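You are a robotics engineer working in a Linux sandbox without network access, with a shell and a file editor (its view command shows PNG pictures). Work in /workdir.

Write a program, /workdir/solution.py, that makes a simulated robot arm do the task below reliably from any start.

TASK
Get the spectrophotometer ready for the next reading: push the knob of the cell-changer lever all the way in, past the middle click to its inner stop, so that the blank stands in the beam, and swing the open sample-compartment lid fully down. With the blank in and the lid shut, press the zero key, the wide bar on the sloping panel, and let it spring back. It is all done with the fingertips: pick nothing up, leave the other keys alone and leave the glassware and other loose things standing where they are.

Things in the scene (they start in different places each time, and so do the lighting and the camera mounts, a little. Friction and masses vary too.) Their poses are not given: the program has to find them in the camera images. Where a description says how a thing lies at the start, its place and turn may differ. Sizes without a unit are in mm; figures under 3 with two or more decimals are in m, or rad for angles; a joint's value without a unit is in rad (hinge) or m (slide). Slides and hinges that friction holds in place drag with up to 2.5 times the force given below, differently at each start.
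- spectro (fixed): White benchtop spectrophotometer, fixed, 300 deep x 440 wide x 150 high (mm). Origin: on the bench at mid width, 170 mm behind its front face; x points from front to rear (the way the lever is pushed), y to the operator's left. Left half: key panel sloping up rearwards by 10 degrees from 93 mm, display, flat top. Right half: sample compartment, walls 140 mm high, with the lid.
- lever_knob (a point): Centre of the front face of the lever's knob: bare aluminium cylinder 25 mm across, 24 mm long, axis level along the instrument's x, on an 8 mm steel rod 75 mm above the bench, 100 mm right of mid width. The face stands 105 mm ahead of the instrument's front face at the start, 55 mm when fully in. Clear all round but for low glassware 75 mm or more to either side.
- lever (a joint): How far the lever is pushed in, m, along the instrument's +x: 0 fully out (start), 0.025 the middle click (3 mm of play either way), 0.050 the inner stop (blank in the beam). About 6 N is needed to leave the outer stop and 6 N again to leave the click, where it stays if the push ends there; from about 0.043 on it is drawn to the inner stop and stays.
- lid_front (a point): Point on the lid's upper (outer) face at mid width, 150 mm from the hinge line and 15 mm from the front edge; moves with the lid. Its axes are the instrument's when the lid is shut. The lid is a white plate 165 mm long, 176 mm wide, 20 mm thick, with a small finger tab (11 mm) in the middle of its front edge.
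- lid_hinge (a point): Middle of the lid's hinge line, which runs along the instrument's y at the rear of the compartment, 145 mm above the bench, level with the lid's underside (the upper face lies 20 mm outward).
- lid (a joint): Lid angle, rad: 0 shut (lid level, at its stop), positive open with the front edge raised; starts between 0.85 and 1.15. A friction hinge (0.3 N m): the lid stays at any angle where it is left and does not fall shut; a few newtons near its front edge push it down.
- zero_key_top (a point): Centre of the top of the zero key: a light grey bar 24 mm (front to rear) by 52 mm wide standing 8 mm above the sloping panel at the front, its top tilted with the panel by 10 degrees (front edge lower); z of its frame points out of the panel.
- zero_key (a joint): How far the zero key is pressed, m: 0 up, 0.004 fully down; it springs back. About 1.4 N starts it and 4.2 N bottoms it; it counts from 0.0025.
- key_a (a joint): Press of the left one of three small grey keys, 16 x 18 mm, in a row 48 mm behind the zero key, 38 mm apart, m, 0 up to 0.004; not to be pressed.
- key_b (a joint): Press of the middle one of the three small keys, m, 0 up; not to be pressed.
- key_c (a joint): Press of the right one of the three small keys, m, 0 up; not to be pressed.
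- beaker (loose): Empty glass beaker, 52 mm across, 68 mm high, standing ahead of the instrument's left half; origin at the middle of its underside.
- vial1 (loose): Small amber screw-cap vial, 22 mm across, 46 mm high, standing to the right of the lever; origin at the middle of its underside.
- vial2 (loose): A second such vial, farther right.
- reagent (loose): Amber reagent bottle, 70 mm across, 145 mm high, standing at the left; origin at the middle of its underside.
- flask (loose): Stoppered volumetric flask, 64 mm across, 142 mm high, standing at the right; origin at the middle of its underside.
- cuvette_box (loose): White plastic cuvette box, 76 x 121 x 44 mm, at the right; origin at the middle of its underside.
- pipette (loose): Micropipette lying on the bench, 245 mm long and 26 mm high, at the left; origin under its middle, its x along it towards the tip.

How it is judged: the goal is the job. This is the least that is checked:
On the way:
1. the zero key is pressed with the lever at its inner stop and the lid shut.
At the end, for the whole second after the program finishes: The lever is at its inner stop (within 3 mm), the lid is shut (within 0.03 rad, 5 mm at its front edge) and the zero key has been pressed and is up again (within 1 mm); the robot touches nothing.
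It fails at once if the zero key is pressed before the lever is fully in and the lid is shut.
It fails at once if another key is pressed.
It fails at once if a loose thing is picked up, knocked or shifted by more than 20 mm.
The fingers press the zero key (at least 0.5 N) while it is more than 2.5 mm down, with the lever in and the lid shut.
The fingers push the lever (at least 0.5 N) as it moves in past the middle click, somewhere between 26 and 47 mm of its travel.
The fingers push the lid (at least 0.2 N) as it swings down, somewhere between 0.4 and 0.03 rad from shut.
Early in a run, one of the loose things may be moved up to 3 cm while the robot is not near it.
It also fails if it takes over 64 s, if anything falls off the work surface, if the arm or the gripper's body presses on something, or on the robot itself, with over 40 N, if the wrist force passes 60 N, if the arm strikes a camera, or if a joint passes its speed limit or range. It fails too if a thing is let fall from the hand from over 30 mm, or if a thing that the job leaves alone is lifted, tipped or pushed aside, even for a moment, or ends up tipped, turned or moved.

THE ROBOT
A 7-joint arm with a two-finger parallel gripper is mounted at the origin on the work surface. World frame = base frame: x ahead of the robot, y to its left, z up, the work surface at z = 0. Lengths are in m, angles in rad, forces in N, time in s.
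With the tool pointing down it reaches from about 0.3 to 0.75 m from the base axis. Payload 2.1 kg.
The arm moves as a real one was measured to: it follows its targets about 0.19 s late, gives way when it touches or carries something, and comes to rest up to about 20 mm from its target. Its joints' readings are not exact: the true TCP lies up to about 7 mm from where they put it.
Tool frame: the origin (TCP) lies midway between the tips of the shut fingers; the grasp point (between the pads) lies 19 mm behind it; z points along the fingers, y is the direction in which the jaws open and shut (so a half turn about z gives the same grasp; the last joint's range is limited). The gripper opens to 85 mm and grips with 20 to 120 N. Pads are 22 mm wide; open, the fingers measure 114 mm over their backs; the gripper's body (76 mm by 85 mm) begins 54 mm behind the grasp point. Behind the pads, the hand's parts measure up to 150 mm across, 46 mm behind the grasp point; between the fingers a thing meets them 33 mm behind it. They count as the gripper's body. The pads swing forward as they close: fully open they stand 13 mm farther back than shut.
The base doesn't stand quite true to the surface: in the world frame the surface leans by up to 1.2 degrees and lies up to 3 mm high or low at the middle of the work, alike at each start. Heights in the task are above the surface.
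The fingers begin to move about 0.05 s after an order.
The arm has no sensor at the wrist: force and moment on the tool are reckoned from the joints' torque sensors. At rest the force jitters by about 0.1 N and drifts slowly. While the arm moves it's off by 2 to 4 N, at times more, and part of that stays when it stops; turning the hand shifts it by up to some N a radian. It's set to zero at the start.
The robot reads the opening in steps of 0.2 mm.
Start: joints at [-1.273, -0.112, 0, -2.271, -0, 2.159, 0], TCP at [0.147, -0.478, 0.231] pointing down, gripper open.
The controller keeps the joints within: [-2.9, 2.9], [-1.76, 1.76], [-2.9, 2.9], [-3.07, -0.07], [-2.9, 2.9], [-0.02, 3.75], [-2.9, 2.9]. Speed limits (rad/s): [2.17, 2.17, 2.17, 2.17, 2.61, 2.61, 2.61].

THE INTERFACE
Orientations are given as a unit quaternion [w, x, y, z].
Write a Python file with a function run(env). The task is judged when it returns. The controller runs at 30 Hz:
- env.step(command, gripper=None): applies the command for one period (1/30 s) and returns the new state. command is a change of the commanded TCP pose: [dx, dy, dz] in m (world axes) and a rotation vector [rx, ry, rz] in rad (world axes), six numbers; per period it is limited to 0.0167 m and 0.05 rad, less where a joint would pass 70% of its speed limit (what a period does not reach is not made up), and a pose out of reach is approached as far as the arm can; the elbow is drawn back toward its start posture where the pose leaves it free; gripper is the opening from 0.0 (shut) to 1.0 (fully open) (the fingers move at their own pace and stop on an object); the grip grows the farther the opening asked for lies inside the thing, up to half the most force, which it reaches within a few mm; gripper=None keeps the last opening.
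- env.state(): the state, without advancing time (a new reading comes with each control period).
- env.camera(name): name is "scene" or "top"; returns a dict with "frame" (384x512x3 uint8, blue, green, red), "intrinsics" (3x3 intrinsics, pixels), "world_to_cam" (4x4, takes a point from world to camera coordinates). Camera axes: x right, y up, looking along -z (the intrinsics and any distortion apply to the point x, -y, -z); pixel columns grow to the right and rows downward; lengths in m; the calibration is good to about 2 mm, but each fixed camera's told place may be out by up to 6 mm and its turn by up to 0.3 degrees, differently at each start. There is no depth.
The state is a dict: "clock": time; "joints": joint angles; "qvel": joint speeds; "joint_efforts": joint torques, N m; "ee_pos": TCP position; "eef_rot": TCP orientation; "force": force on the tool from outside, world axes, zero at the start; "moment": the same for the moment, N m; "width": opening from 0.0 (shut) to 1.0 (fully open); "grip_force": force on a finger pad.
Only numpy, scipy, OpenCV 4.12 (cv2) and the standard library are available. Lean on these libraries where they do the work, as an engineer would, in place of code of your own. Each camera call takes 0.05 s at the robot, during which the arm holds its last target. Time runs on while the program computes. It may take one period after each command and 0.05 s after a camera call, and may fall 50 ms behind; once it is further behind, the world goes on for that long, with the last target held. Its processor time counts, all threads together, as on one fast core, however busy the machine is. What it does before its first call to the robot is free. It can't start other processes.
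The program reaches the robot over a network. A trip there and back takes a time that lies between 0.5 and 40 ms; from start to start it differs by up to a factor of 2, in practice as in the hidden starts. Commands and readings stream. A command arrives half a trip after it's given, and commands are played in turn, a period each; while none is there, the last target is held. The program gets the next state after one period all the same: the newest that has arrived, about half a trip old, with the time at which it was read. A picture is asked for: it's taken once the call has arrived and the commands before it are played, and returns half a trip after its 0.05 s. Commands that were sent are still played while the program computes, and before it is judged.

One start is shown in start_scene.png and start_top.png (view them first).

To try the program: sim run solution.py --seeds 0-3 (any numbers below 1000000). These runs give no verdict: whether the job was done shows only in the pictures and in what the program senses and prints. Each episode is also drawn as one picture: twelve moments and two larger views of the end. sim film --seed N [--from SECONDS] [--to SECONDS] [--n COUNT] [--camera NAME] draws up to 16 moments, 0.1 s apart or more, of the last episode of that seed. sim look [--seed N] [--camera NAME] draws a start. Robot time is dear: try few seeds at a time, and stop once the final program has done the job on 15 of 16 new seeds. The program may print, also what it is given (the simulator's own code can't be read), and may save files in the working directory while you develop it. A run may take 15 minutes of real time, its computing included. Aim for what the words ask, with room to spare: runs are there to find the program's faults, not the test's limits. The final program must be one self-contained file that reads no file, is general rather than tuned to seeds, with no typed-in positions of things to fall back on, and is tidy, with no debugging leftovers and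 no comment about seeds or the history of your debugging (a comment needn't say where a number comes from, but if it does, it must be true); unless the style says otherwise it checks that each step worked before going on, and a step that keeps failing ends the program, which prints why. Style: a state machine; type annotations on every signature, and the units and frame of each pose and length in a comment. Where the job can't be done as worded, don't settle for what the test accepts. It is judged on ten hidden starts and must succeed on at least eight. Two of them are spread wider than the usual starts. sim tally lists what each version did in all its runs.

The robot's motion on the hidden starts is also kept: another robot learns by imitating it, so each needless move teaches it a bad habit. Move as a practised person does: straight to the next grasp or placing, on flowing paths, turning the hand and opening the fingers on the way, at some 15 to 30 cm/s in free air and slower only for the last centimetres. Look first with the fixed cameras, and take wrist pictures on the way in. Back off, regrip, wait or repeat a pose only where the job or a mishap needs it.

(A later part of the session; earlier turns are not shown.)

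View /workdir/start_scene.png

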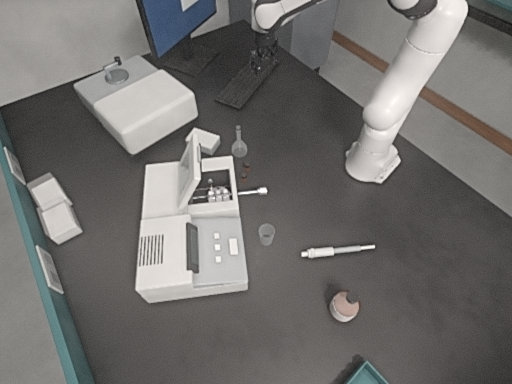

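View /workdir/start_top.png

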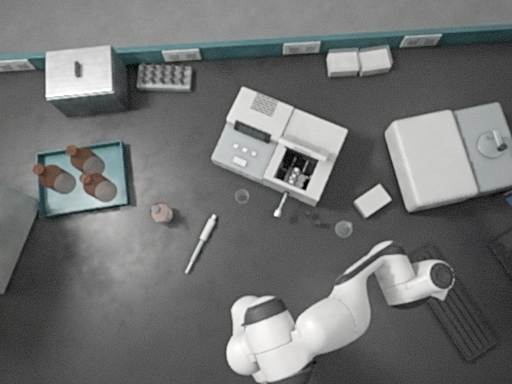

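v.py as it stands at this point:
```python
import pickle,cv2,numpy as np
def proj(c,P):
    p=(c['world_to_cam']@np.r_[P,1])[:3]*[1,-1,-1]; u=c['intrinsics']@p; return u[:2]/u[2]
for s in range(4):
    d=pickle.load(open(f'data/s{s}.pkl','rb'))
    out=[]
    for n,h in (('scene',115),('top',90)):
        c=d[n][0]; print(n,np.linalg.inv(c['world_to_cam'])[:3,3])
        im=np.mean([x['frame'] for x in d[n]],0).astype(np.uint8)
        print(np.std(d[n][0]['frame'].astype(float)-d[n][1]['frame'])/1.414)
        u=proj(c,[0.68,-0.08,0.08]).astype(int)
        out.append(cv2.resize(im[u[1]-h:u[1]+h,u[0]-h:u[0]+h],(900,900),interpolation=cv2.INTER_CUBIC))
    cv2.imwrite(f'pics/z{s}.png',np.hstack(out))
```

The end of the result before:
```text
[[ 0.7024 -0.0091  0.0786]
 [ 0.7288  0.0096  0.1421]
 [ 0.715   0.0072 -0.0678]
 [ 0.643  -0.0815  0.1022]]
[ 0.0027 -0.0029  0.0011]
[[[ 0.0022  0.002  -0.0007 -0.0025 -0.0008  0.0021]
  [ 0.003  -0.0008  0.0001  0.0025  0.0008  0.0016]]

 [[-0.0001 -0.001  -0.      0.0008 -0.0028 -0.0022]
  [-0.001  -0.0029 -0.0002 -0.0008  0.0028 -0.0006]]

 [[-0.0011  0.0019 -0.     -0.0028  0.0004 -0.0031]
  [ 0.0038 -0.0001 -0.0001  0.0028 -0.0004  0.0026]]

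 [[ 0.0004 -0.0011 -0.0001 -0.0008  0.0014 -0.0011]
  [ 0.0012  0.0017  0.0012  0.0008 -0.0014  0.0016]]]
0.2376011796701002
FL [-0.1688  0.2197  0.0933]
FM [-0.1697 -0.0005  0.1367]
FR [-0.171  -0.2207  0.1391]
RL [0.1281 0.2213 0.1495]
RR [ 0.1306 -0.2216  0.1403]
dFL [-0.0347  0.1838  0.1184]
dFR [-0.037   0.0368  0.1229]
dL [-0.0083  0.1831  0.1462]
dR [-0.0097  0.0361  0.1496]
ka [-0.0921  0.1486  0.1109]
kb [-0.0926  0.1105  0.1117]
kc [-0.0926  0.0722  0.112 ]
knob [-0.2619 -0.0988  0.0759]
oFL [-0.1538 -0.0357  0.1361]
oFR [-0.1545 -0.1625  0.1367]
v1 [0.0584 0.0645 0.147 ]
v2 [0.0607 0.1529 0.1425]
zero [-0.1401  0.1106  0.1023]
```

```bash
cd /workdir; cat > vis0.py <<'E'
import pickle,cv2,numpy as np,time
from scipy.optimize import least_squares
from scipy.spatial.transform import Rotation as R
from scipy.ndimage import map_coordinates
np.set_printoptions(precision=4,suppress=True,linewidth=160)
class V:
    def __init__(s,c):
        s.bgr=c['frame']; s.g=cv2.cvtColor(c['frame'],cv2.COLOR_BGR2GRAY).astype(np.float32)
        s.P=c['intrinsics']@np.diag([1,-1,-1])@c['world_to_cam'][:3]; s.c=np.linalg.inv(c['world_to_cam'])[:3,3]
    def proj(s,X):
        u=X@s.P[:,:3].T+s.P[:,3]; return u[...,:2]/u[...,2:]
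def coarse(v):
    res=.008; x0,y0,n=.2,-.6,(110,150)
    G=np.stack(np.meshgrid(x0+res*np.arange(n[0]),y0+res*np.arange(n[1]),[.135],indexing='ij'),-1)[:,:,0]
    u=v.proj(G).astype(np.float32); im=cv2.remap(cv2.GaussianBlur(v.g,(0,0),1),u[...,0],u[...,1],cv2.INTER_LINEAR,borderMode=cv2.BORDER_REPLICATE)
    best=(-1,)
    h=36; g=np.stack(np.meshgrid(*[res*np.arange(-h,h+1)]*2,indexing='ij'),-1)
    for yaw in np.radians(np.arange(-60,61,3)):
        c,s=np.cos(yaw),np.sin(yaw); X=c*g[...,0]+s*g[...,1]; Y=-s*g[...,0]+c*g[...,1]
        T=np.full(X.shape,80,np.float32)
        for a,b,cc,d,val in [(-.18,.13,-.22,.22,200),(-.18,-.03,0,.22,165),(-.04,-.005,.036,.184,50),(-.154,-.06,-.163,-.036,60),(.06,.13,.065,.155,160)]:
            T[(X>a)&(X<b)&(Y>cc)&(Y<d)]=val
        m=cv2.matchTemplate(im,cv2.GaussianBlur(T,(0,0),.7),cv2.TM_CCOEFF_NORMED); _,mx,_,l=cv2.minMaxLoc(m)
        if mx>best[0]: best=(mx,x0+res*(l[1]+h),y0+res*(l[0]+h),yaw)
    return best
def pz(x): return .093+(x+.17)*np.tan(np.radians(10))
def rect(x0,x1,y0,y1,z0,z1,sign,sides='fblr'):
    A,B,C,D=np.array([(x0,y0,z0),(x0,y1,z0),(x1,y1,z1),(x1,y0,z1)]); o=[]
    for k,p,q,n in(('f',A,B,(-1,0,0)),('l',B,C,(0,1,0)),('b',C,D,(1,0,0)),('r',D,A,(0,-1,0))):
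        if k in sides:o.append((p,q,sign*np.array(n,float)))
    return o
def edges():
    out=rect(-.015,.13,0,.22,.15,.15,1,'bl')+rect(-.17,.13,-.22,0,.14,.14,1,'fbr')+rect(-.17,-.03,0,.22,pz(-.17),pz(-.03),1,'fl')
    mk=rect(-.154,-.09,-.163,-.037,.14,.14,-1,'flr')+rect(-.151,-.127,.084,.136,pz(-.151)+.008,pz(-.127)+.008,1)
    for y in(.072,.11,.148): mk+=rect(-.101,-.085,y-.009,y+.009,pz(-.101)+.006,pz(-.085)+.006,1)
    return [e+(True,) for e in out]+[e+(False,) for e in mk]
def tw(p,X): return R.from_rotvec([p[3],p[4],0]).apply(R.from_euler('z',p[2]).apply(X))+[p[0],p[1],p[5]]
def fit(vs,p):
    p=np.r_[p,np.zeros(3+4)]
    for rng in (5,3,2):
        M=[]
        for ci,v in enumerate(vs):
            X=[];N=[]
            for a,b,n,sil in edges():
                if sil and (tw(p,a+n)-tw(p,a))@(v.c-tw(p,a))>0: continue
                k=max(1,int(np.linalg.norm(b-a)/.01)); t=(np.arange(k)+1)/(k+1)
                x=a+t[:,None]*(b-a); u=v.proj(tw(p,x)); d=v.proj(tw(p,x+1e-3*(b-a)))-u; nn=d[:,::-1]*[1,-1]/np.linalg.norm(d,axis=1)[:,None]
                nn*=np.sign(np.sum(nn*(v.proj(tw(p,x+.001*n))-u),1))[:,None]; X.append(x);N.append(nn)
            X=np.vstack(X);N=np.vstack(N); u=v.proj(tw(p,X))+p[6+2*ci:8+2*ci]
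            s=np.arange(-rng,rng+.01,.25); U=u[:,None]+s[None,:,None]*N[:,None]
            sm=lambda U:map_coordinates(v.g,[U[...,1],U[...,0]],order=1,mode='nearest')
            g=sm(U-N[:,None]*.75)-sm(U+N[:,None]*.75); i=g.argmax(1); ok=(g.max(1)>12)&(i>0)&(i<len(s)-1)
            M.append((X[ok],N[ok],(u+s[i][:,None]*N)[ok]))
        def f(p):
            r=np.concatenate([np.sum((v.proj(tw(p,X))+p[6+2*ci:8+2*ci]-u)*N,1) for ci,(v,(X,N,u)) in enumerate(zip(vs,M))])/.5
            r=np.sign(r)*np.sqrt(np.log1p(r*r))
            return np.r_[r,p[3:]/[.005,.005,.002,1,1,1,1]*2]
        sol=least_squares(f,p,x_scale=[.003]*6+[1]*4); p=sol.x
    return p,sol.cost/len(sol.fun),[len(m[0]) for m in M]
if __name__=='__main__':
    P={}
    for s in range(20):
        d=pickle.load(open(f'data/s{s}.pkl','rb')); vs=[V(d[n][0]) for n in('scene','top')]
        t=time.time(); b=coarse(vs[1]); t1=time.time(); p,c,n=fit(vs,b[1:]); print(s,np.array(b),p,round(c,2),n,round(t1-t,2),round(time.time()-t1,2)); P[s]=p
    pickle.dump(P,open('data/P0.pkl','wb'))
    def rectify(ci,z):
        acc=[]
        for s,p in P.items():
            d=pickle.load(open(f'data/s{s}.pkl','rb')); v=V(d[('scene','top')[ci]][0])
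            X,Y=np.meshgrid(.15-np.arange(900)*.0005,.25-np.arange(1000)*.0005,indexing='ij')
            G=np.stack([X,Y,z(X,Y)],-1); u=(v.proj(tw(p,G.reshape(-1,3)))+p[6+2*ci:8+2*ci]).reshape(900,1000,2).astype(np.float32)
            acc.append(cv2.remap(v.bgr,u[...,0],u[...,1],cv2.INTER_CUBIC))
        return np.median(acc,0).astype(np.uint8)
    z=lambda X,Y:np.where(X<-.19,.075,np.where(Y<0,.14,np.where(X>-.02,.15,pz(X)+.004)))
    cv2.imwrite('pics/rect.png',np.hstack([rectify(0,z),rectify(1,z)]))
E
python3 vis0.py
```

View /workdir/pics/rect.png

```text
0 [ 0.8795  0.712  -0.008   0.1047] [ 0.7027 -0.0078  0.0796 -0.001  -0.0009  0.0045  0.9267 -1.4201 -0.0628 -1.6833] 0.21 [154, 152] 0.05 0.08
1 [0.8987 0.728  0.016  0.1571] [ 0.73    0.0115  0.1419 -0.001  -0.0014  0.0023 -1.138  -0.5638 -1.2752  1.1581] 0.19 [152, 152] 0.04 0.06
2 [ 0.8888  0.728   0.008  -0.0524] [ 0.7155  0.0088 -0.066  -0.0008 -0.0042  0.0021  1.2071  0.174   0.4513 -2.4851] 0.23 [153, 152] 0.04 0.07
3 [ 0.8975  0.648  -0.088   0.1047] [ 0.6446 -0.0833  0.0989 -0.0037 -0.0031  0.0027  0.2484  0.2534  0.8384 -0.3684] 0.21 [94, 152] 0.05 0.07
4 [0.8619 0.704  0.032  0.1571] [ 0.7036  0.0345  0.1342 -0.0009 -0.0023  0.0012 -0.1663 -0.034   0.3126 -0.0666] 0.17 [108, 152] 0.04 0.05
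5 [ 0.9134  0.712   0.008  -0.0524] [ 0.7107  0.0077 -0.0435 -0.0013 -0.0001  0.0037 -0.2529 -0.8693  0.5964  0.5444] 0.17 [151, 152] 0.04 0.06
6 [ 0.8561  0.728  -0.008   0.    ] [ 0.7334 -0.0086 -0.0389 -0.0023 -0.0011  0.0042  0.1698 -0.4449  1.118   1.506 ] 0.22 [158, 152] 0.04 0.06
7 [0.7385 0.712  0.032  0.0524] [ 0.7006  0.0292  0.0256 -0.0023 -0.0004  0.0025  0.8578 -0.7088  0.8221 -0.4444] 0.17 [150, 151] 0.04 0.06
8 [ 0.8859  0.728   0.     -0.2094] [ 0.7277  0.007  -0.2084 -0.002  -0.0032  0.0031 -0.2465 -0.0437  0.565   0.3225] 0.16 [159, 152] 0.04 0.06
9 [0.8936 0.696  0.032  0.2618] [ 0.6949  0.0327  0.2259 -0.0006 -0.0031  0.0009 -1.1468  1.3717  0.5487  1.4783] 0.33 [58, 152] 0.04 0.08
10 [ 0.8545  0.72   -0.104  -0.2618] [ 0.7224 -0.1051 -0.3013 -0.0022 -0.0032  0.0037  0.1187 -0.1589  1.0069  0.4163] 0.19 [159, 151] 0.04 0.07
11 [0.9066 0.664  0.     0.1047] [ 0.6681 -0.0042  0.1081 -0.0034 -0.0032  0.0017 -0.7627 -0.043  -0.4752  0.3976] 0.2 [102, 152] 0.04 0.06
12 [ 0.9036  0.72    0.184  -0.0524] [ 0.7117  0.1801 -0.0808 -0.0021 -0.0025  0.0004 -0.2693 -0.2484 -0.7146 -0.5675] 0.15 [153, 122] 0.04 0.06
13 [0.9142 0.72   0.016  0.1571] [ 0.7127  0.0104  0.1267 -0.0033 -0.0034  0.0041  0.5048 -1.1434 -0.2663 -1.8162] 0.27 [104, 152] 0.04 0.07
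14 [ 0.7975  0.68   -0.056   0.3142] [ 0.6742 -0.0551  0.2773 -0.0025 -0.0036  0.0019 -0.2916 -0.1948 -0.1152 -0.0584] 0.17 [105, 152] 0.04 0.06
15 [0.8852 0.712  0.168  0.1571] [ 0.7082  0.1642  0.1568 -0.0007 -0.0017 -0.0001 -0.0093  0.057  -0.9339 -0.4976] 0.14 [170, 152] 0.04 0.06
16 [ 0.9044  0.712  -0.096  -0.0524] [ 0.7103 -0.0831 -0.0633 -0.0012 -0.0025  0.0012  0.6971  1.5068  1.8675  0.3162] 0.2 [155, 152] 0.04 0.07
17 [0.9198 0.696  0.024  0.    ] [ 0.7045  0.0169 -0.0191 -0.0019  0.0002  0.0033 -1.3307 -0.6392 -0.4828  2.5306] 0.21 [151, 152] 0.04 0.07
18 [ 0.8333  0.712   0.128  -0.0524] [ 0.7125  0.1294 -0.0667 -0.0021 -0.0029  0.0007  0.08    0.162  -0.0987 -0.0439] 0.14 [153, 152] 0.04 0.06
19 [ 0.9392  0.744  -0.008  -0.3142] [ 0.733  -0.0076 -0.3222 -0.0019 -0.0014  0.0017  0.2561 -0.9162 -0.6674 -1.4712] 0.15 [157, 152] 0.04 0.06
```

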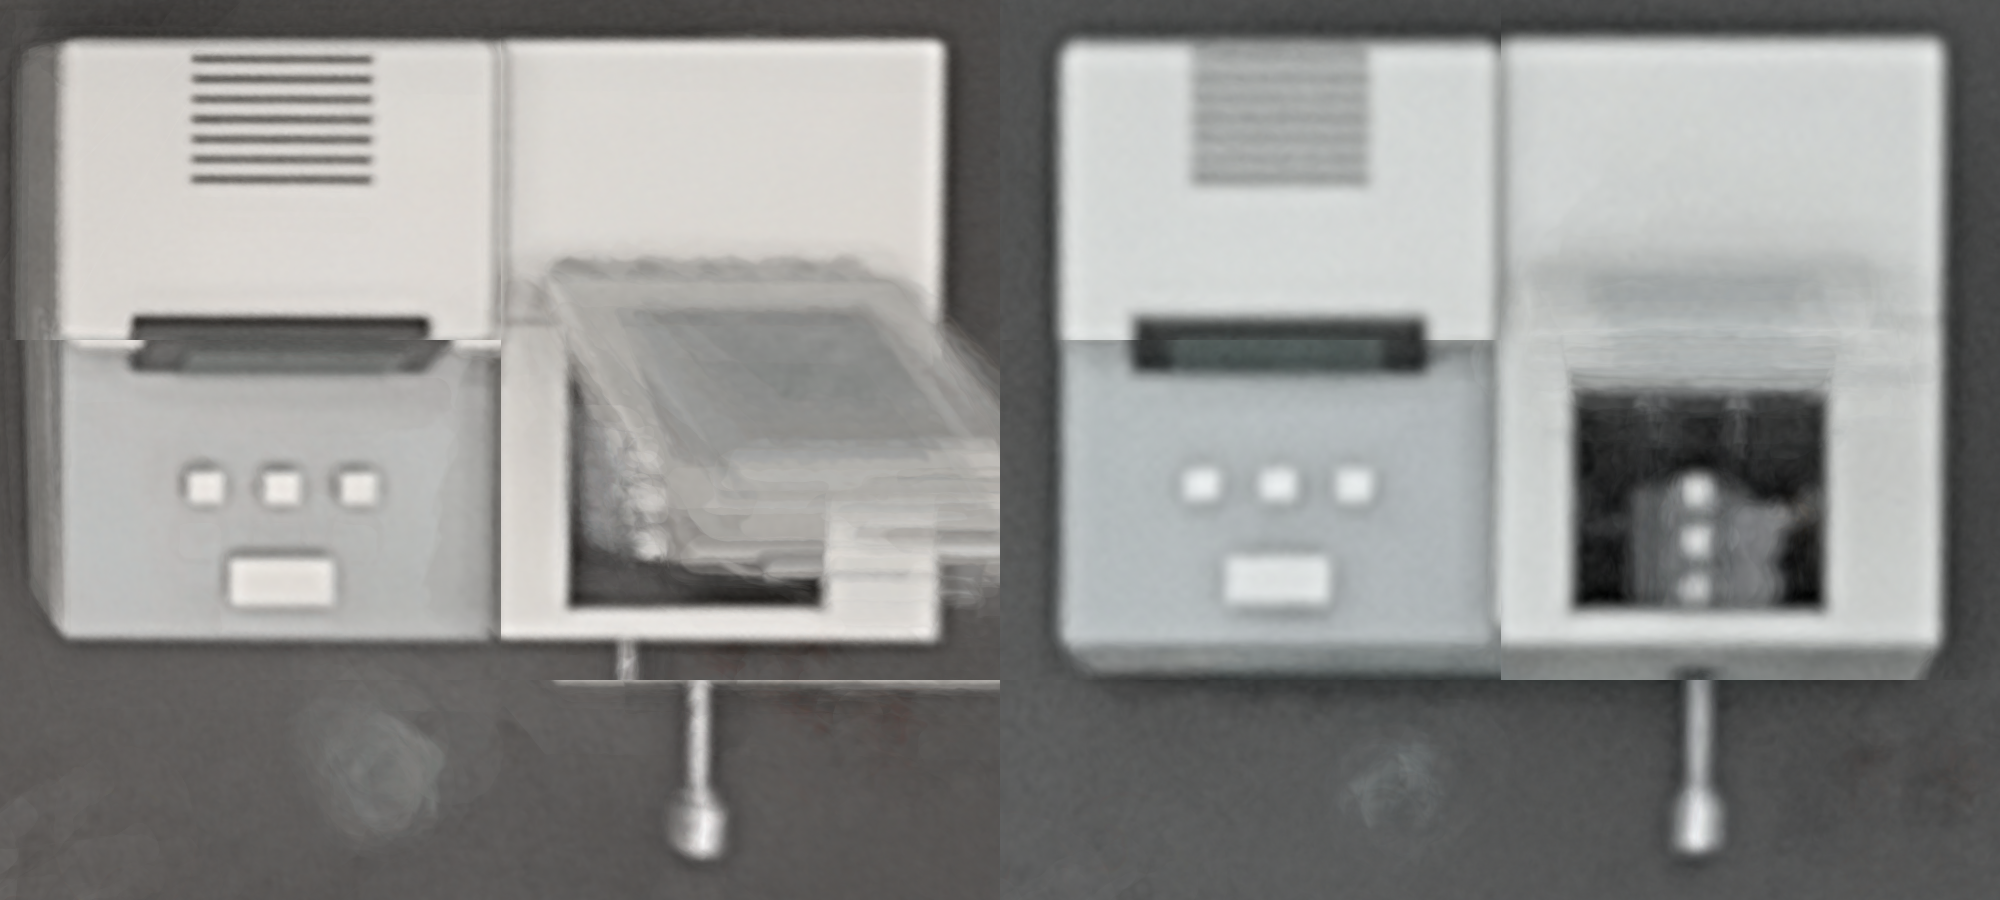

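```bash
cd /workdir; cat > lid.py <<'E'
from vis0 import *
P=pickle.load(open('data/P0.pkl','rb'))
# label corners: front-right, front-left, rear-left, rear-right ; then upper-face corners
obs={(3,0):[(404,139),(491,224),(439,329),(356,243),(402,84),(543,213),(458,378),(330,245)],
(3,1):[(1597,500),(1441,511),(1432,457),(1587,447)],
(1,0):[(338,273),(436,372),(393,478),(297,374),(325,205),(493,350),(410,533),(266,388)],
(2,0):[(404,260),(473,358),(429,458),(363,358),(403,192),(522,356),(440,505),(343,347)],
(0,0):[(362,243),(452,334),(418,432),(337,330),(352,178),(497,328),(435,482),(314,342)]}
def lidpt(hx,a,r,y,t): return np.array([hx-r*np.cos(a)+t*np.sin(a),y,.145+r*np.sin(a)+t*np.cos(a)])
def f(x):
    hx,yc,r0,r1,w,q0=x[:6]; r=[]
    for (s,ci),pts in obs.items():
        d=pickle.load(open(f'data/s{s}.pkl','rb')); v=V(d[('scene','top')[ci]][0]); h=(115,90)[ci]; u0=v.proj(np.array([.68,-.08,.08])).astype(int)
        L=[(r1,yc-w),(r1,yc+w),(r0,yc+w),(r0,yc-w),(.163,yc-.086),(.163,yc+.086),(q0,yc+.086),(q0,yc-.086)]
        for (rr,y),p in zip(L,pts):
            u=(np.array(p,float)-[900*ci,0]+.5)*2*h/900-.5+u0-h
            r+=list(v.proj(tw(P[s],lidpt(hx,x[6+s],rr,y,.02)))+P[s][6+2*ci:8+2*ci]-u)
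    return r
s=least_squares(f,[0,-.1,.03,.13,.05,0,1,1,1,1]); print(s.x,np.std(s.fun)); print(np.array(s.fun).round(1))
E
python3 lid.py
```

```text
[ 0.0004 -0.0985  0.0312  0.126   0.055   0.0066  1.0604  0.9191  0.9966  0.8387] 0.8712538842358888
[-0.   1.2  0.4 -0.   0.2 -1.   0.3 -0.  -0.7 -0.6 -0.4 -1.7 -1.7 -0.7 -1.6  0.1  0.   0.4 -0.1  0.5 -1.1  0.1 -2.4 -0.  -0.7 -0.1  1.  -1.3  0.5 -0.5  0.2
  1.7 -0.6 -0.6 -0.5 -0.1  0.8 -0.4 -0.8 -1.6  0.2 -0.4  1.   1.6  0.5 -0.3  0.5 -1.8 -0.2 -0.1 -0.6  0.5 -0.2  1.6 -1.1 -0.3  0.9 -0.3  0.1  1.2  0.2  0.5
  0.4  2.   0.4 -0.5 -0.8 -0.1 -0.1  0.9 -0.7 -1.7]
```

```bash
cd /workdir; cat > solution.py <<'E'
"""Ready a spectrophotometer: push the cell lever in, shut the lid, press the zero key.

Lengths are in m, angles in rad, forces in N and times in s, unless a comment says otherwise.
Frames:
  world       the robot's base: x ahead, y left, z up.
  instrument  origin on the bench under the lid's hinge line, at the instrument's mid width;
              x to the rear, y to the operator's left, z up.
  tool        origin (TCP) between the tips of the shut fingers, z along them, y across the jaws.
"""
from __future__ import annotations

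from collections import deque
from dataclasses import dataclass
from enum import Enum, auto
from typing import Any, Callable

import cv2
import numpy as np
from scipy.interpolate import BSpline
from scipy.ndimage import map_coordinates
from scipy.optimize import least_squares
from scipy.spatial.transform import Rotation

Array = np.ndarray
X, Y, Z = np.eye(3)

# ---------------------------------------------------------------- the instrument's shape
# All in m, instrument frame.
FRONT_X, REAR_X, HALF_WIDTH = -0.170, 0.130, 0.220
LEFT_TOP_Z, RIGHT_TOP_Z, PANEL_FRONT_Z = 0.150, 0.140, 0.093
PANEL_SLOPE = np.radians(10.0)                      # rad, rising to the rear
KNOB_OUT = np.array([-0.275, -0.100, 0.075])        # centre of the knob's face, lever out
KNOB_RADIUS, KNOB_LENGTH, LEVER_TRAVEL = 0.0125, 0.024, 0.050
HINGE = np.array([0.0, -0.100, 0.145])              # middle of the hinge line
LID_LENGTH, LID_HALF_WIDTH, LID_THICKNESS, LID_TAB = 0.165, 0.088, 0.020, 0.011
ZERO_KEY = np.array([-0.141, 0.110, 0.106])         # centre of the key's top
KEY_TRAVEL = 0.004
KEY_NORMAL = np.array([-np.sin(PANEL_SLOPE), 0.0, np.cos(PANEL_SLOPE)])


class Failure(Exception):
    """The job cannot go on; the message says why."""


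def panel_z(x: float) -> float:
    """Height (m) of the key panel at x (m), instrument frame."""
    return PANEL_FRONT_Z + (x - FRONT_X) * np.tan(PANEL_SLOPE)


def lid_turn(angle: float) -> Rotation:
    """Turn of the lid from shut to `angle` (rad), instrument axes."""
    return Rotation.from_rotvec(angle * Y)


def lid_point(angle: float, along: float, above: float) -> Array:
    """Point (m, instrument frame) at the lid's mid width, `along` (m) from the hinge
    and `above` (m) its underside, with the lid at `angle` (rad)."""
    return HINGE + lid_turn(angle).apply([-along, 0.0, above])


@dataclass(frozen=True)
class Pose:
    """The instrument frame in the world: origin in m, and its turn."""
    origin: Array
    turn: Rotation

    def to_world(self, points: Array) -> Array:
        """Points (m) from the instrument frame to the world."""
        return points @ self.turn.as_matrix().T + self.origin

    def to_local(self, points: Array) -> Array:
        """Points (m) from the world to the instrument frame."""
        return (points - self.origin) @ self.turn.as_matrix()


# ---------------------------------------------------------------- vision
class View:
    """One grey picture with its calibration."""

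    def __init__(self, shot: dict[str, Any]) -> None:
        self.grey = cv2.cvtColor(shot["frame"], cv2.COLOR_BGR2GRAY).astype(np.float32)
        to_cam = np.asarray(shot["world_to_cam"])
        self.matrix = shot["intrinsics"] @ np.diag([1.0, -1.0, -1.0]) @ to_cam[:3]
        self.centre = np.linalg.inv(to_cam)[:3, 3]      # m, world
        self.shift = np.zeros(2)                        # px, makes up for the mount's error

    def project(self, points: Array) -> Array:
        """Pixels (column, row) of points (m, world)."""
        homogeneous = points @ self.matrix[:, :3].T + self.matrix[:, 3]
        return homogeneous[..., :2] / homogeneous[..., 2:] + self.shift

    def sample(self, pixels: Array) -> Array:
        """Grey levels at pixels (column, row)."""
        return map_coordinates(self.grey, [pixels[..., 1], pixels[..., 0]], order=1, mode="nearest")

    def contrast(self, pixels: Array, normals: Array) -> Array:
        """Drop in grey level across pixels, going along unit normals in the picture."""
        return self.sample(pixels - 0.75 * normals) - self.sample(pixels + 0.75 * normals)


@dataclass(frozen=True)
class Edges:
    """Points (m, instrument frame) on light-to-dark edges, a row each."""
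    points: Array
    along: Array        # unit vector along the edge
    darker: Array       # unit vector to the dark side
    outline: Array      # whether the dark side is the bench, seen past a side face

    @staticmethod
    def join(*parts: Edges) -> Edges:
        return Edges(*(np.concatenate(column) for column in zip(*(vars(p).values() for p in parts))))

    def seen(self, view: View, pose: Pose) -> tuple[Array, Array, Array]:
        """Points (m, instrument frame) that show as edges, their pixels and normals to the dark side."""
        facing = np.sum((pose.to_local(view.centre) - self.points) * self.darker, axis=1) > 0
        keep = ~(self.outline & facing)
        points = self.points[keep]
        pixels, ahead, aside = (view.project(pose.to_world(points + 0.001 * step))
                                for step in (0.0, self.along[keep], self.darker[keep]))
        normals = (ahead - pixels)[:, ::-1] * [1.0, -1.0]
        normals *= np.sign(np.sum(normals * (aside - pixels), axis=1, keepdims=True))
        return points, pixels, normals / (np.linalg.norm(normals, axis=1, keepdims=True) + 1e-12)


def rectangle(x: tuple[float, float], y: tuple[float, float], z: tuple[float, float],
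              kind: str, sides: str = "flbr") -> Edges:
    """Front, left, back and right sides of a rectangle spanning x and y, at heights z (front, back).

    In m, instrument frame. `kind` is "light" or "dark" for a patch on a face, or "outline".
    """
    corners = np.array([(x[0], y[0], z[0]), (x[0], y[1], z[0]), (x[1], y[1], z[1]), (x[1], y[0], z[1])])
    parts = []
    for side, start, end, outward in zip("flbr", corners, np.roll(corners, -1, axis=0), (-X, Y, X, -Y)):
        if side in sides:
            length = np.linalg.norm(end - start)
            count = max(1, int(length / 0.010))
            parts.append(Edges(np.linspace(start, end, count + 2)[1:-1],
                               np.tile((end - start) / length, (count, 1)),
                               np.tile(-outward if kind == "dark" else outward, (count, 1)),
                               np.full(count, kind == "outline")))
    return Edges.join(*parts)


def key_edges(x: float, y: float, depth: float, width: float, height: float) -> Edges:
    """Top of a key centred at x, y that stands `height` above the panel (m, instrument frame)."""
    front, back = x - depth / 2, x + depth / 2
    return rectangle((front, back), (y - width / 2, y + width / 2),
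                     (panel_z(front) + height, panel_z(back) + height), "light")


# Edges of the body, m, instrument frame.
BODY_EDGES = Edges.join(
    rectangle((-0.015, REAR_X), (0.0, HALF_WIDTH), (LEFT_TOP_Z, LEFT_TOP_Z), "outline", "lb"),
    rectangle((FRONT_X, REAR_X), (-HALF_WIDTH, 0.0), (RIGHT_TOP_Z, RIGHT_TOP_Z), "outline", "fbr"),
    rectangle((FRONT_X, -0.030), (0.0, HALF_WIDTH), (PANEL_FRONT_Z, panel_z(-0.030)), "outline", "fl"),
    rectangle((-0.154, -0.090), (-0.163, -0.036), (RIGHT_TOP_Z, RIGHT_TOP_Z), "dark", "flr"),  # compartment
    rectangle((-0.020, -0.0085), (0.036, 0.184), (LEFT_TOP_Z, LEFT_TOP_Z), "dark", "lbr"),     # display
    key_edges(ZERO_KEY[0], ZERO_KEY[1], 0.024, 0.052, 0.008),
    *(key_edges(ZERO_KEY[0] + 0.048, ZERO_KEY[1] + dy, 0.016, 0.018, 0.006) for dy in (-0.038, 0.0, 0.038)))

# Edges of the shut lid, m, from the middle of the hinge line: its grey label and its rim.
LID_EDGES = Edges.join(
    rectangle((-0.125, -0.035), (-0.055, 0.055), (LID_THICKNESS, LID_THICKNESS), "dark"),
    rectangle((-LID_LENGTH, -0.060), (-LID_HALF_WIDTH, LID_HALF_WIDTH), (LID_THICKNESS, LID_THICKNESS),
              "outline", "r"),
    rectangle((-LID_LENGTH, 0.0), (-0.060, 0.060), (0.0, 0.0), "light", "f"))

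# The instrument from above, as patches: x from, x to, y from, y to (m, instrument frame), grey level.
PLAN = ((-0.180, REAR_X, -HALF_WIDTH, HALF_WIDTH, 200),     # body
        (-0.180, -0.030, 0.0, HALF_WIDTH, 165),             # key panel
        (-0.040, -0.005, 0.036, 0.184, 50),                 # display
        (-0.154, -0.060, -0.163, -0.036, 60),               # open compartment
        (0.060, REAR_X, 0.065, 0.155, 160))                 # vent
BENCH_GREY = 80


def search_bench(top: View) -> Array:
    """Rough x, y (m) and yaw (rad) of the instrument in the world, by matching its plan."""
    cell, half = 0.008, 36                                          # m; template radius in cells
    xs, ys = np.arange(0.10, 1.20, cell), np.arange(-0.75, 0.75, cell)      # m, world
    grid = np.stack(np.meshgrid(xs, ys, [RIGHT_TOP_Z], indexing="ij"), axis=-1)[:, :, 0]
    bench = cv2.GaussianBlur(top.sample(top.project(grid)), (0, 0), 0.6)
    dx, dy = cell * np.mgrid[-half:half + 1, -half:half + 1]
    matches = []
    for yaw in np.radians(np.arange(-75.0, 76.0, 3.0)):
        x, y = np.cos(yaw) * dx + np.sin(yaw) * dy, np.cos(yaw) * dy - np.sin(yaw) * dx
        template = np.full(x.shape, BENCH_GREY, np.float32)
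        for x0, x1, y0, y1, grey in PLAN:
            template[(x > x0) & (x < x1) & (y > y0) & (y < y1)] = grey
        scores = cv2.matchTemplate(bench, cv2.GaussianBlur(template, (0, 0), 0.7), cv2.TM_CCOEFF_NORMED)
        _, score, _, (column, row) = cv2.minMaxLoc(scores)
        matches.append((score, xs[row + half], ys[column + half], yaw))
    return np.array(max(matches)[1:])


def match_edges(view: View, pose: Pose, reach: float) -> tuple[Array, Array, Array, float]:
    """Look up to `reach` (px) across each body edge for it in the picture.

    Returns the points found (m, instrument frame), their pixels and normals, and the share found.
    """
    points, pixels, normals = BODY_EDGES.seen(view, pose)
    steps = np.arange(-reach, reach + 0.01, 0.25)
    contrast = view.contrast(pixels[:, None] + steps[:, None] * normals[:, None], normals[:, None])
    best = contrast.argmax(axis=1)
    found = (contrast.max(axis=1) > 12.0) & (best > 0) & (best < len(steps) - 1)
    return points[found], (pixels + steps[best, None] * normals)[found], normals[found], found.mean()


def locate_instrument(scene: View, top: View) -> tuple[Pose, float]:
    """Fit the instrument's pose and each view's shift to the edges in both pictures.

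    Also returns the share of the edges found in the poorer view.
    """
    views = (scene, top)
    # Unknowns: x, y (m), yaw (rad); then, expected near zero with this spread:
    # the bench's height (m) and lean about x and y (rad), and the two views' shifts (px).
    spread = np.array([0.0015, 0.004, 0.004, 0.5, 0.5, 0.6, 0.6])

    def adopt(unknowns: Array) -> Pose:
        scene.shift, top.shift = unknowns[6:8], unknowns[8:10]
        lean = Rotation.from_rotvec([unknowns[4], unknowns[5], 0.0])
        return Pose(unknowns[[0, 1, 3]], lean * Rotation.from_rotvec(unknowns[2] * Z))

    def residuals(unknowns: Array, matches: list[tuple[Array, Array, Array, float]]) -> Array:
        pose = adopt(unknowns)
        misses = np.concatenate([np.sum((view.project(pose.to_world(points)) - pixels) * normals, axis=1)
                                 for view, (points, pixels, normals, _) in zip(views, matches)]) / 0.5
        return np.r_[np.sign(misses) * np.sqrt(np.log1p(misses ** 2)), unknowns[3:] / spread]   # Cauchy loss

    unknowns = np.r_[search_bench(top), np.zeros(7)]
    for reach in (8.0, 6.0, 3.0, 2.0):
        matches = [match_edges(view, adopt(unknowns), reach) for view in views]
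        unknowns = least_squares(residuals, unknowns, args=(matches,), x_scale=[0.003] * 6 + [1.0] * 4,
                                 ftol=1e-4).x
    pose = adopt(unknowns)
    return pose, min(match_edges(view, pose, 1.5)[3] for view in views)


def measure_lid(views: tuple[View, ...], pose: Pose) -> float:
    """The lid angle (rad) at which its edges show best."""
    def score(angle: float) -> float:
        lid = Pose(pose.to_world(HINGE), pose.turn * lid_turn(angle))
        return sum(np.clip(view.contrast(*LID_EDGES.seen(view, lid)[1:]), -25.0, 25.0).sum() for view in views)

    return float(max(np.arange(0.0, 1.35, 0.015), key=score))
E
cat > tv.py <<'E'
import pickle,time,sys
from solution import *
np.set_printoptions(precision=4,suppress=True,linewidth=160)
import solution as S
ims=[];L=[]
for s in range(20):
    d=pickle.load(open(f'data/s{s}.pkl','rb')); vs=[View(d[n][0]) for n in('scene','top')]
    t=time.process_time(); pose,q=locate_instrument(*vs); t1=time.process_time(); a=measure_lid(vs,pose); t2=time.process_time()
    print(s,pose.origin,pose.turn.as_euler('zyx'),vs[0].shift,vs[1].shift,round(q,2),np.array([a,measure_lid(vs[:1],pose),measure_lid(vs[1:],pose)]),round(t1-t,2),round(t2-t1,2))
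    lid=Pose(pose.to_world(HINGE),pose.turn*lid_turn(a))
    G=np.stack(np.meshgrid(.02-np.arange(420)*.0005,.11-np.arange(440)*.0005,[.02],indexing='ij'),-1)[:,:,0]
    L.append(vs[0].sample(vs[0].project(lid.to_world(G))))
    im=cv2.resize(d['scene'][0]['frame'],None,fx=2,fy=2,interpolation=cv2.INTER_CUBIC)
    for E,p,c in((BODY_EDGES,pose,(0,255,0)),(LID_EDGES,lid,(0,0,255))):
        for u in E.seen(vs[0],p)[1]: cv2.circle(im,tuple(np.round(u*2+.5).astype(int)),1,c,-1)
    u=(vs[0].project(pose.to_world(np.array([-.03,-.03,.14])))*2).astype(int); im=cv2.copyMakeBorder(im,200,200,200,200,0); ims.append(im[u[1]+20:u[1]+400,u[0]:u[0]+400])
cv2.imwrite('pics/fit.png',np.vstack([np.hstack(ims[i:i+5]) for i in range(0,20,5)]))
cv2.imwrite('pics/lid.png',np.median(L,0).astype(np.uint8))
E
OMP_NUM_THREADS=1 OPENBLAS_NUM_THREADS=1 python3 tv.py
```

View /workdir/pics/fit.png

View /workdir/pics/lid.png

```text
0 [ 0.7017 -0.0084  0.0059] [ 0.078  -0.0014 -0.0019] [ 0.7209 -0.8835] [-0.1551 -1.8394] 0.92 [1.08 1.11 1.05] 0.07 0.02
1 [0.7305 0.01   0.0027] [ 0.1409 -0.0031 -0.0013] [-0.8647 -0.2142] [-1.6403  1.2448] 0.91 [0.945 0.945 0.93 ] 0.06 0.02
2 [0.7151 0.0085 0.003 ] [-0.067  -0.0067 -0.0007] [1.0103 0.4285] [ 0.4833 -2.5939] 0.92 [1.005 1.005 1.005] 0.06 0.02
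3 [ 0.6451 -0.0827  0.0043] [ 0.0982 -0.0059 -0.0067] [0.2033 0.4378] [ 1.1443 -0.1924] 0.79 [0.84  0.84  0.855] 0.05 0.02
4 [0.705 0.035 0.002] [ 0.1315 -0.0002 -0.0031] [-0.0193 -0.1858] [0.5197 0.3214] 0.89 [1.035 1.035 0.975] 0.06 0.02
5 [0.7103 0.0071 0.0049] [-0.0447 -0.001  -0.0022] [-0.3163 -0.4703] [0.4994 0.5156] 0.9 [0.87  0.87  0.855] 0.05 0.02
6 [ 0.7333 -0.0089  0.0056] [-0.0401 -0.0017 -0.0052] [ 0.1857 -0.1312] [1.1838 1.5925] 0.95 [1.11  1.11  0.285] 0.06 0.02
7 [0.7004 0.0288 0.0029] [ 0.025  -0.0017 -0.0058] [ 0.773  -0.4772] [ 0.8463 -0.4992] 0.9 [0.9   0.9   0.915] 0.06 0.02
8 [0.7276 0.0065 0.004 ] [-0.2095 -0.0045 -0.0045] [-0.2967  0.2067] [0.5474 0.356 ] 0.95 [1.08 1.08 1.08] 0.06 0.02
9 [0.6796 0.0324 0.0042] [ 0.2234 -0.0028 -0.0008] [ 0.7398 -0.2429] [ 0.5491 -1.9623] 0.87 [1.035 1.065 1.035] 0.06 0.02
10 [ 0.7221 -0.1058  0.0045] [-0.3033 -0.003  -0.003 ] [0.0593 0.1224] [0.9345 0.3665] 0.95 [1.005 1.005 0.96 ] 0.06 0.02
11 [ 0.6693 -0.0038  0.0031] [ 0.1078 -0.0026 -0.0057] [-0.5326  0.0019] [-0.3273  0.8379] 0.81 [0.885 0.9   0.93 ] 0.05 0.02
12 [0.712  0.1796 0.0002] [-0.0821 -0.0042 -0.0043] [-0.2522 -0.1868] [-0.7985 -0.6174] 0.9 [0.93  0.915 0.945] 0.06 0.02
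13 [0.7123 0.01   0.0059] [ 0.1262 -0.0053 -0.005 ] [ 0.4374 -0.6545] [-0.2939 -1.871 ] 0.82 [0.87  0.87  0.855] 0.05 0.02
14 [ 0.6751 -0.055   0.0028] [ 0.2767 -0.0037 -0.0049] [-0.1685 -0.108 ] [-0.0186  0.2452] 0.86 [1.035 0.975 1.035] 0.06 0.02
15 [ 0.7084  0.1641 -0.0004] [ 0.156  -0.0022 -0.002 ] [-0.0124  0.0738] [-0.9235 -0.5489] 0.87 [1.005 0.99  1.005] 0.06 0.02
16 [ 0.7104 -0.0826  0.0014] [-0.0643 -0.0046 -0.003 ] [0.5119 1.504 ] [2.0932 0.312 ] 0.93 [1.005 1.005 1.005] 0.06 0.02
17 [0.7048 0.016  0.0044] [-0.0194 -0.0008 -0.0032] [-1.0953 -0.3121] [-0.6503  2.6636] 0.9 [0.915 0.915 0.9  ] 0.06 0.02
18 [0.7128 0.1288 0.0008] [-0.0675 -0.0039 -0.0036] [0.1642 0.2372] [-0.1907 -0.0296] 0.91 [1.11 1.11 1.11] 0.06 0.02
19 [ 0.7324 -0.0086  0.0018] [-0.324  -0.0004 -0.0043] [ 0.203  -0.5863] [-0.827  -1.6011] 0.94 [0.915 0.915 0.93 ] 0.06 0.02
```

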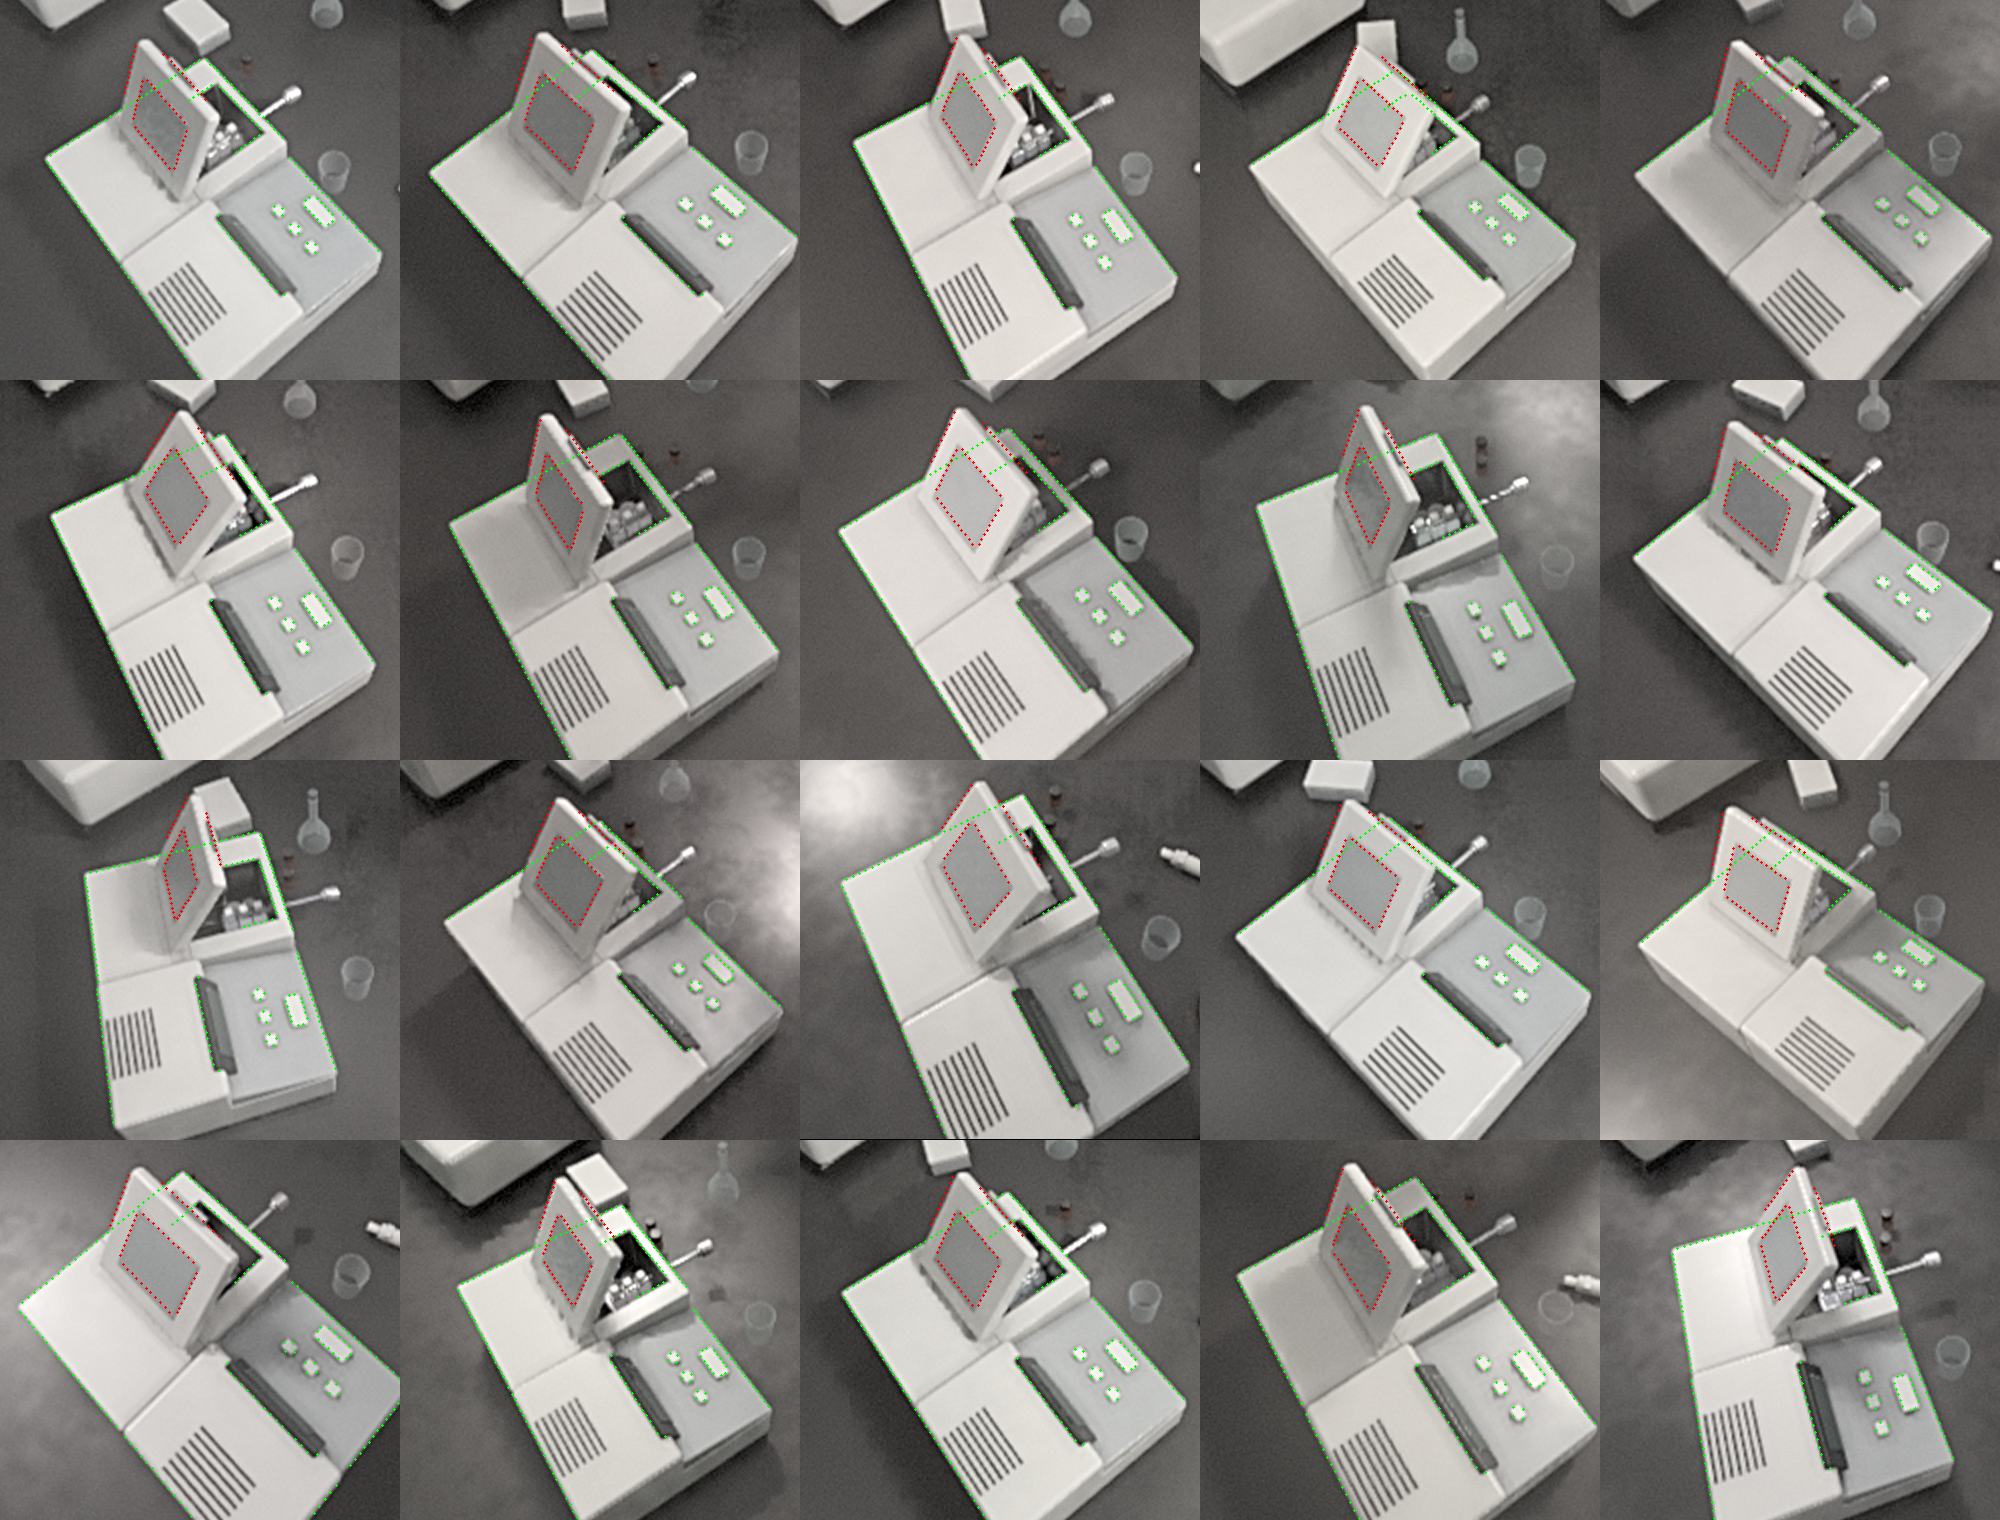

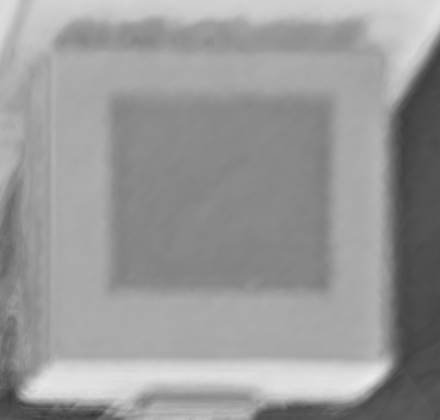

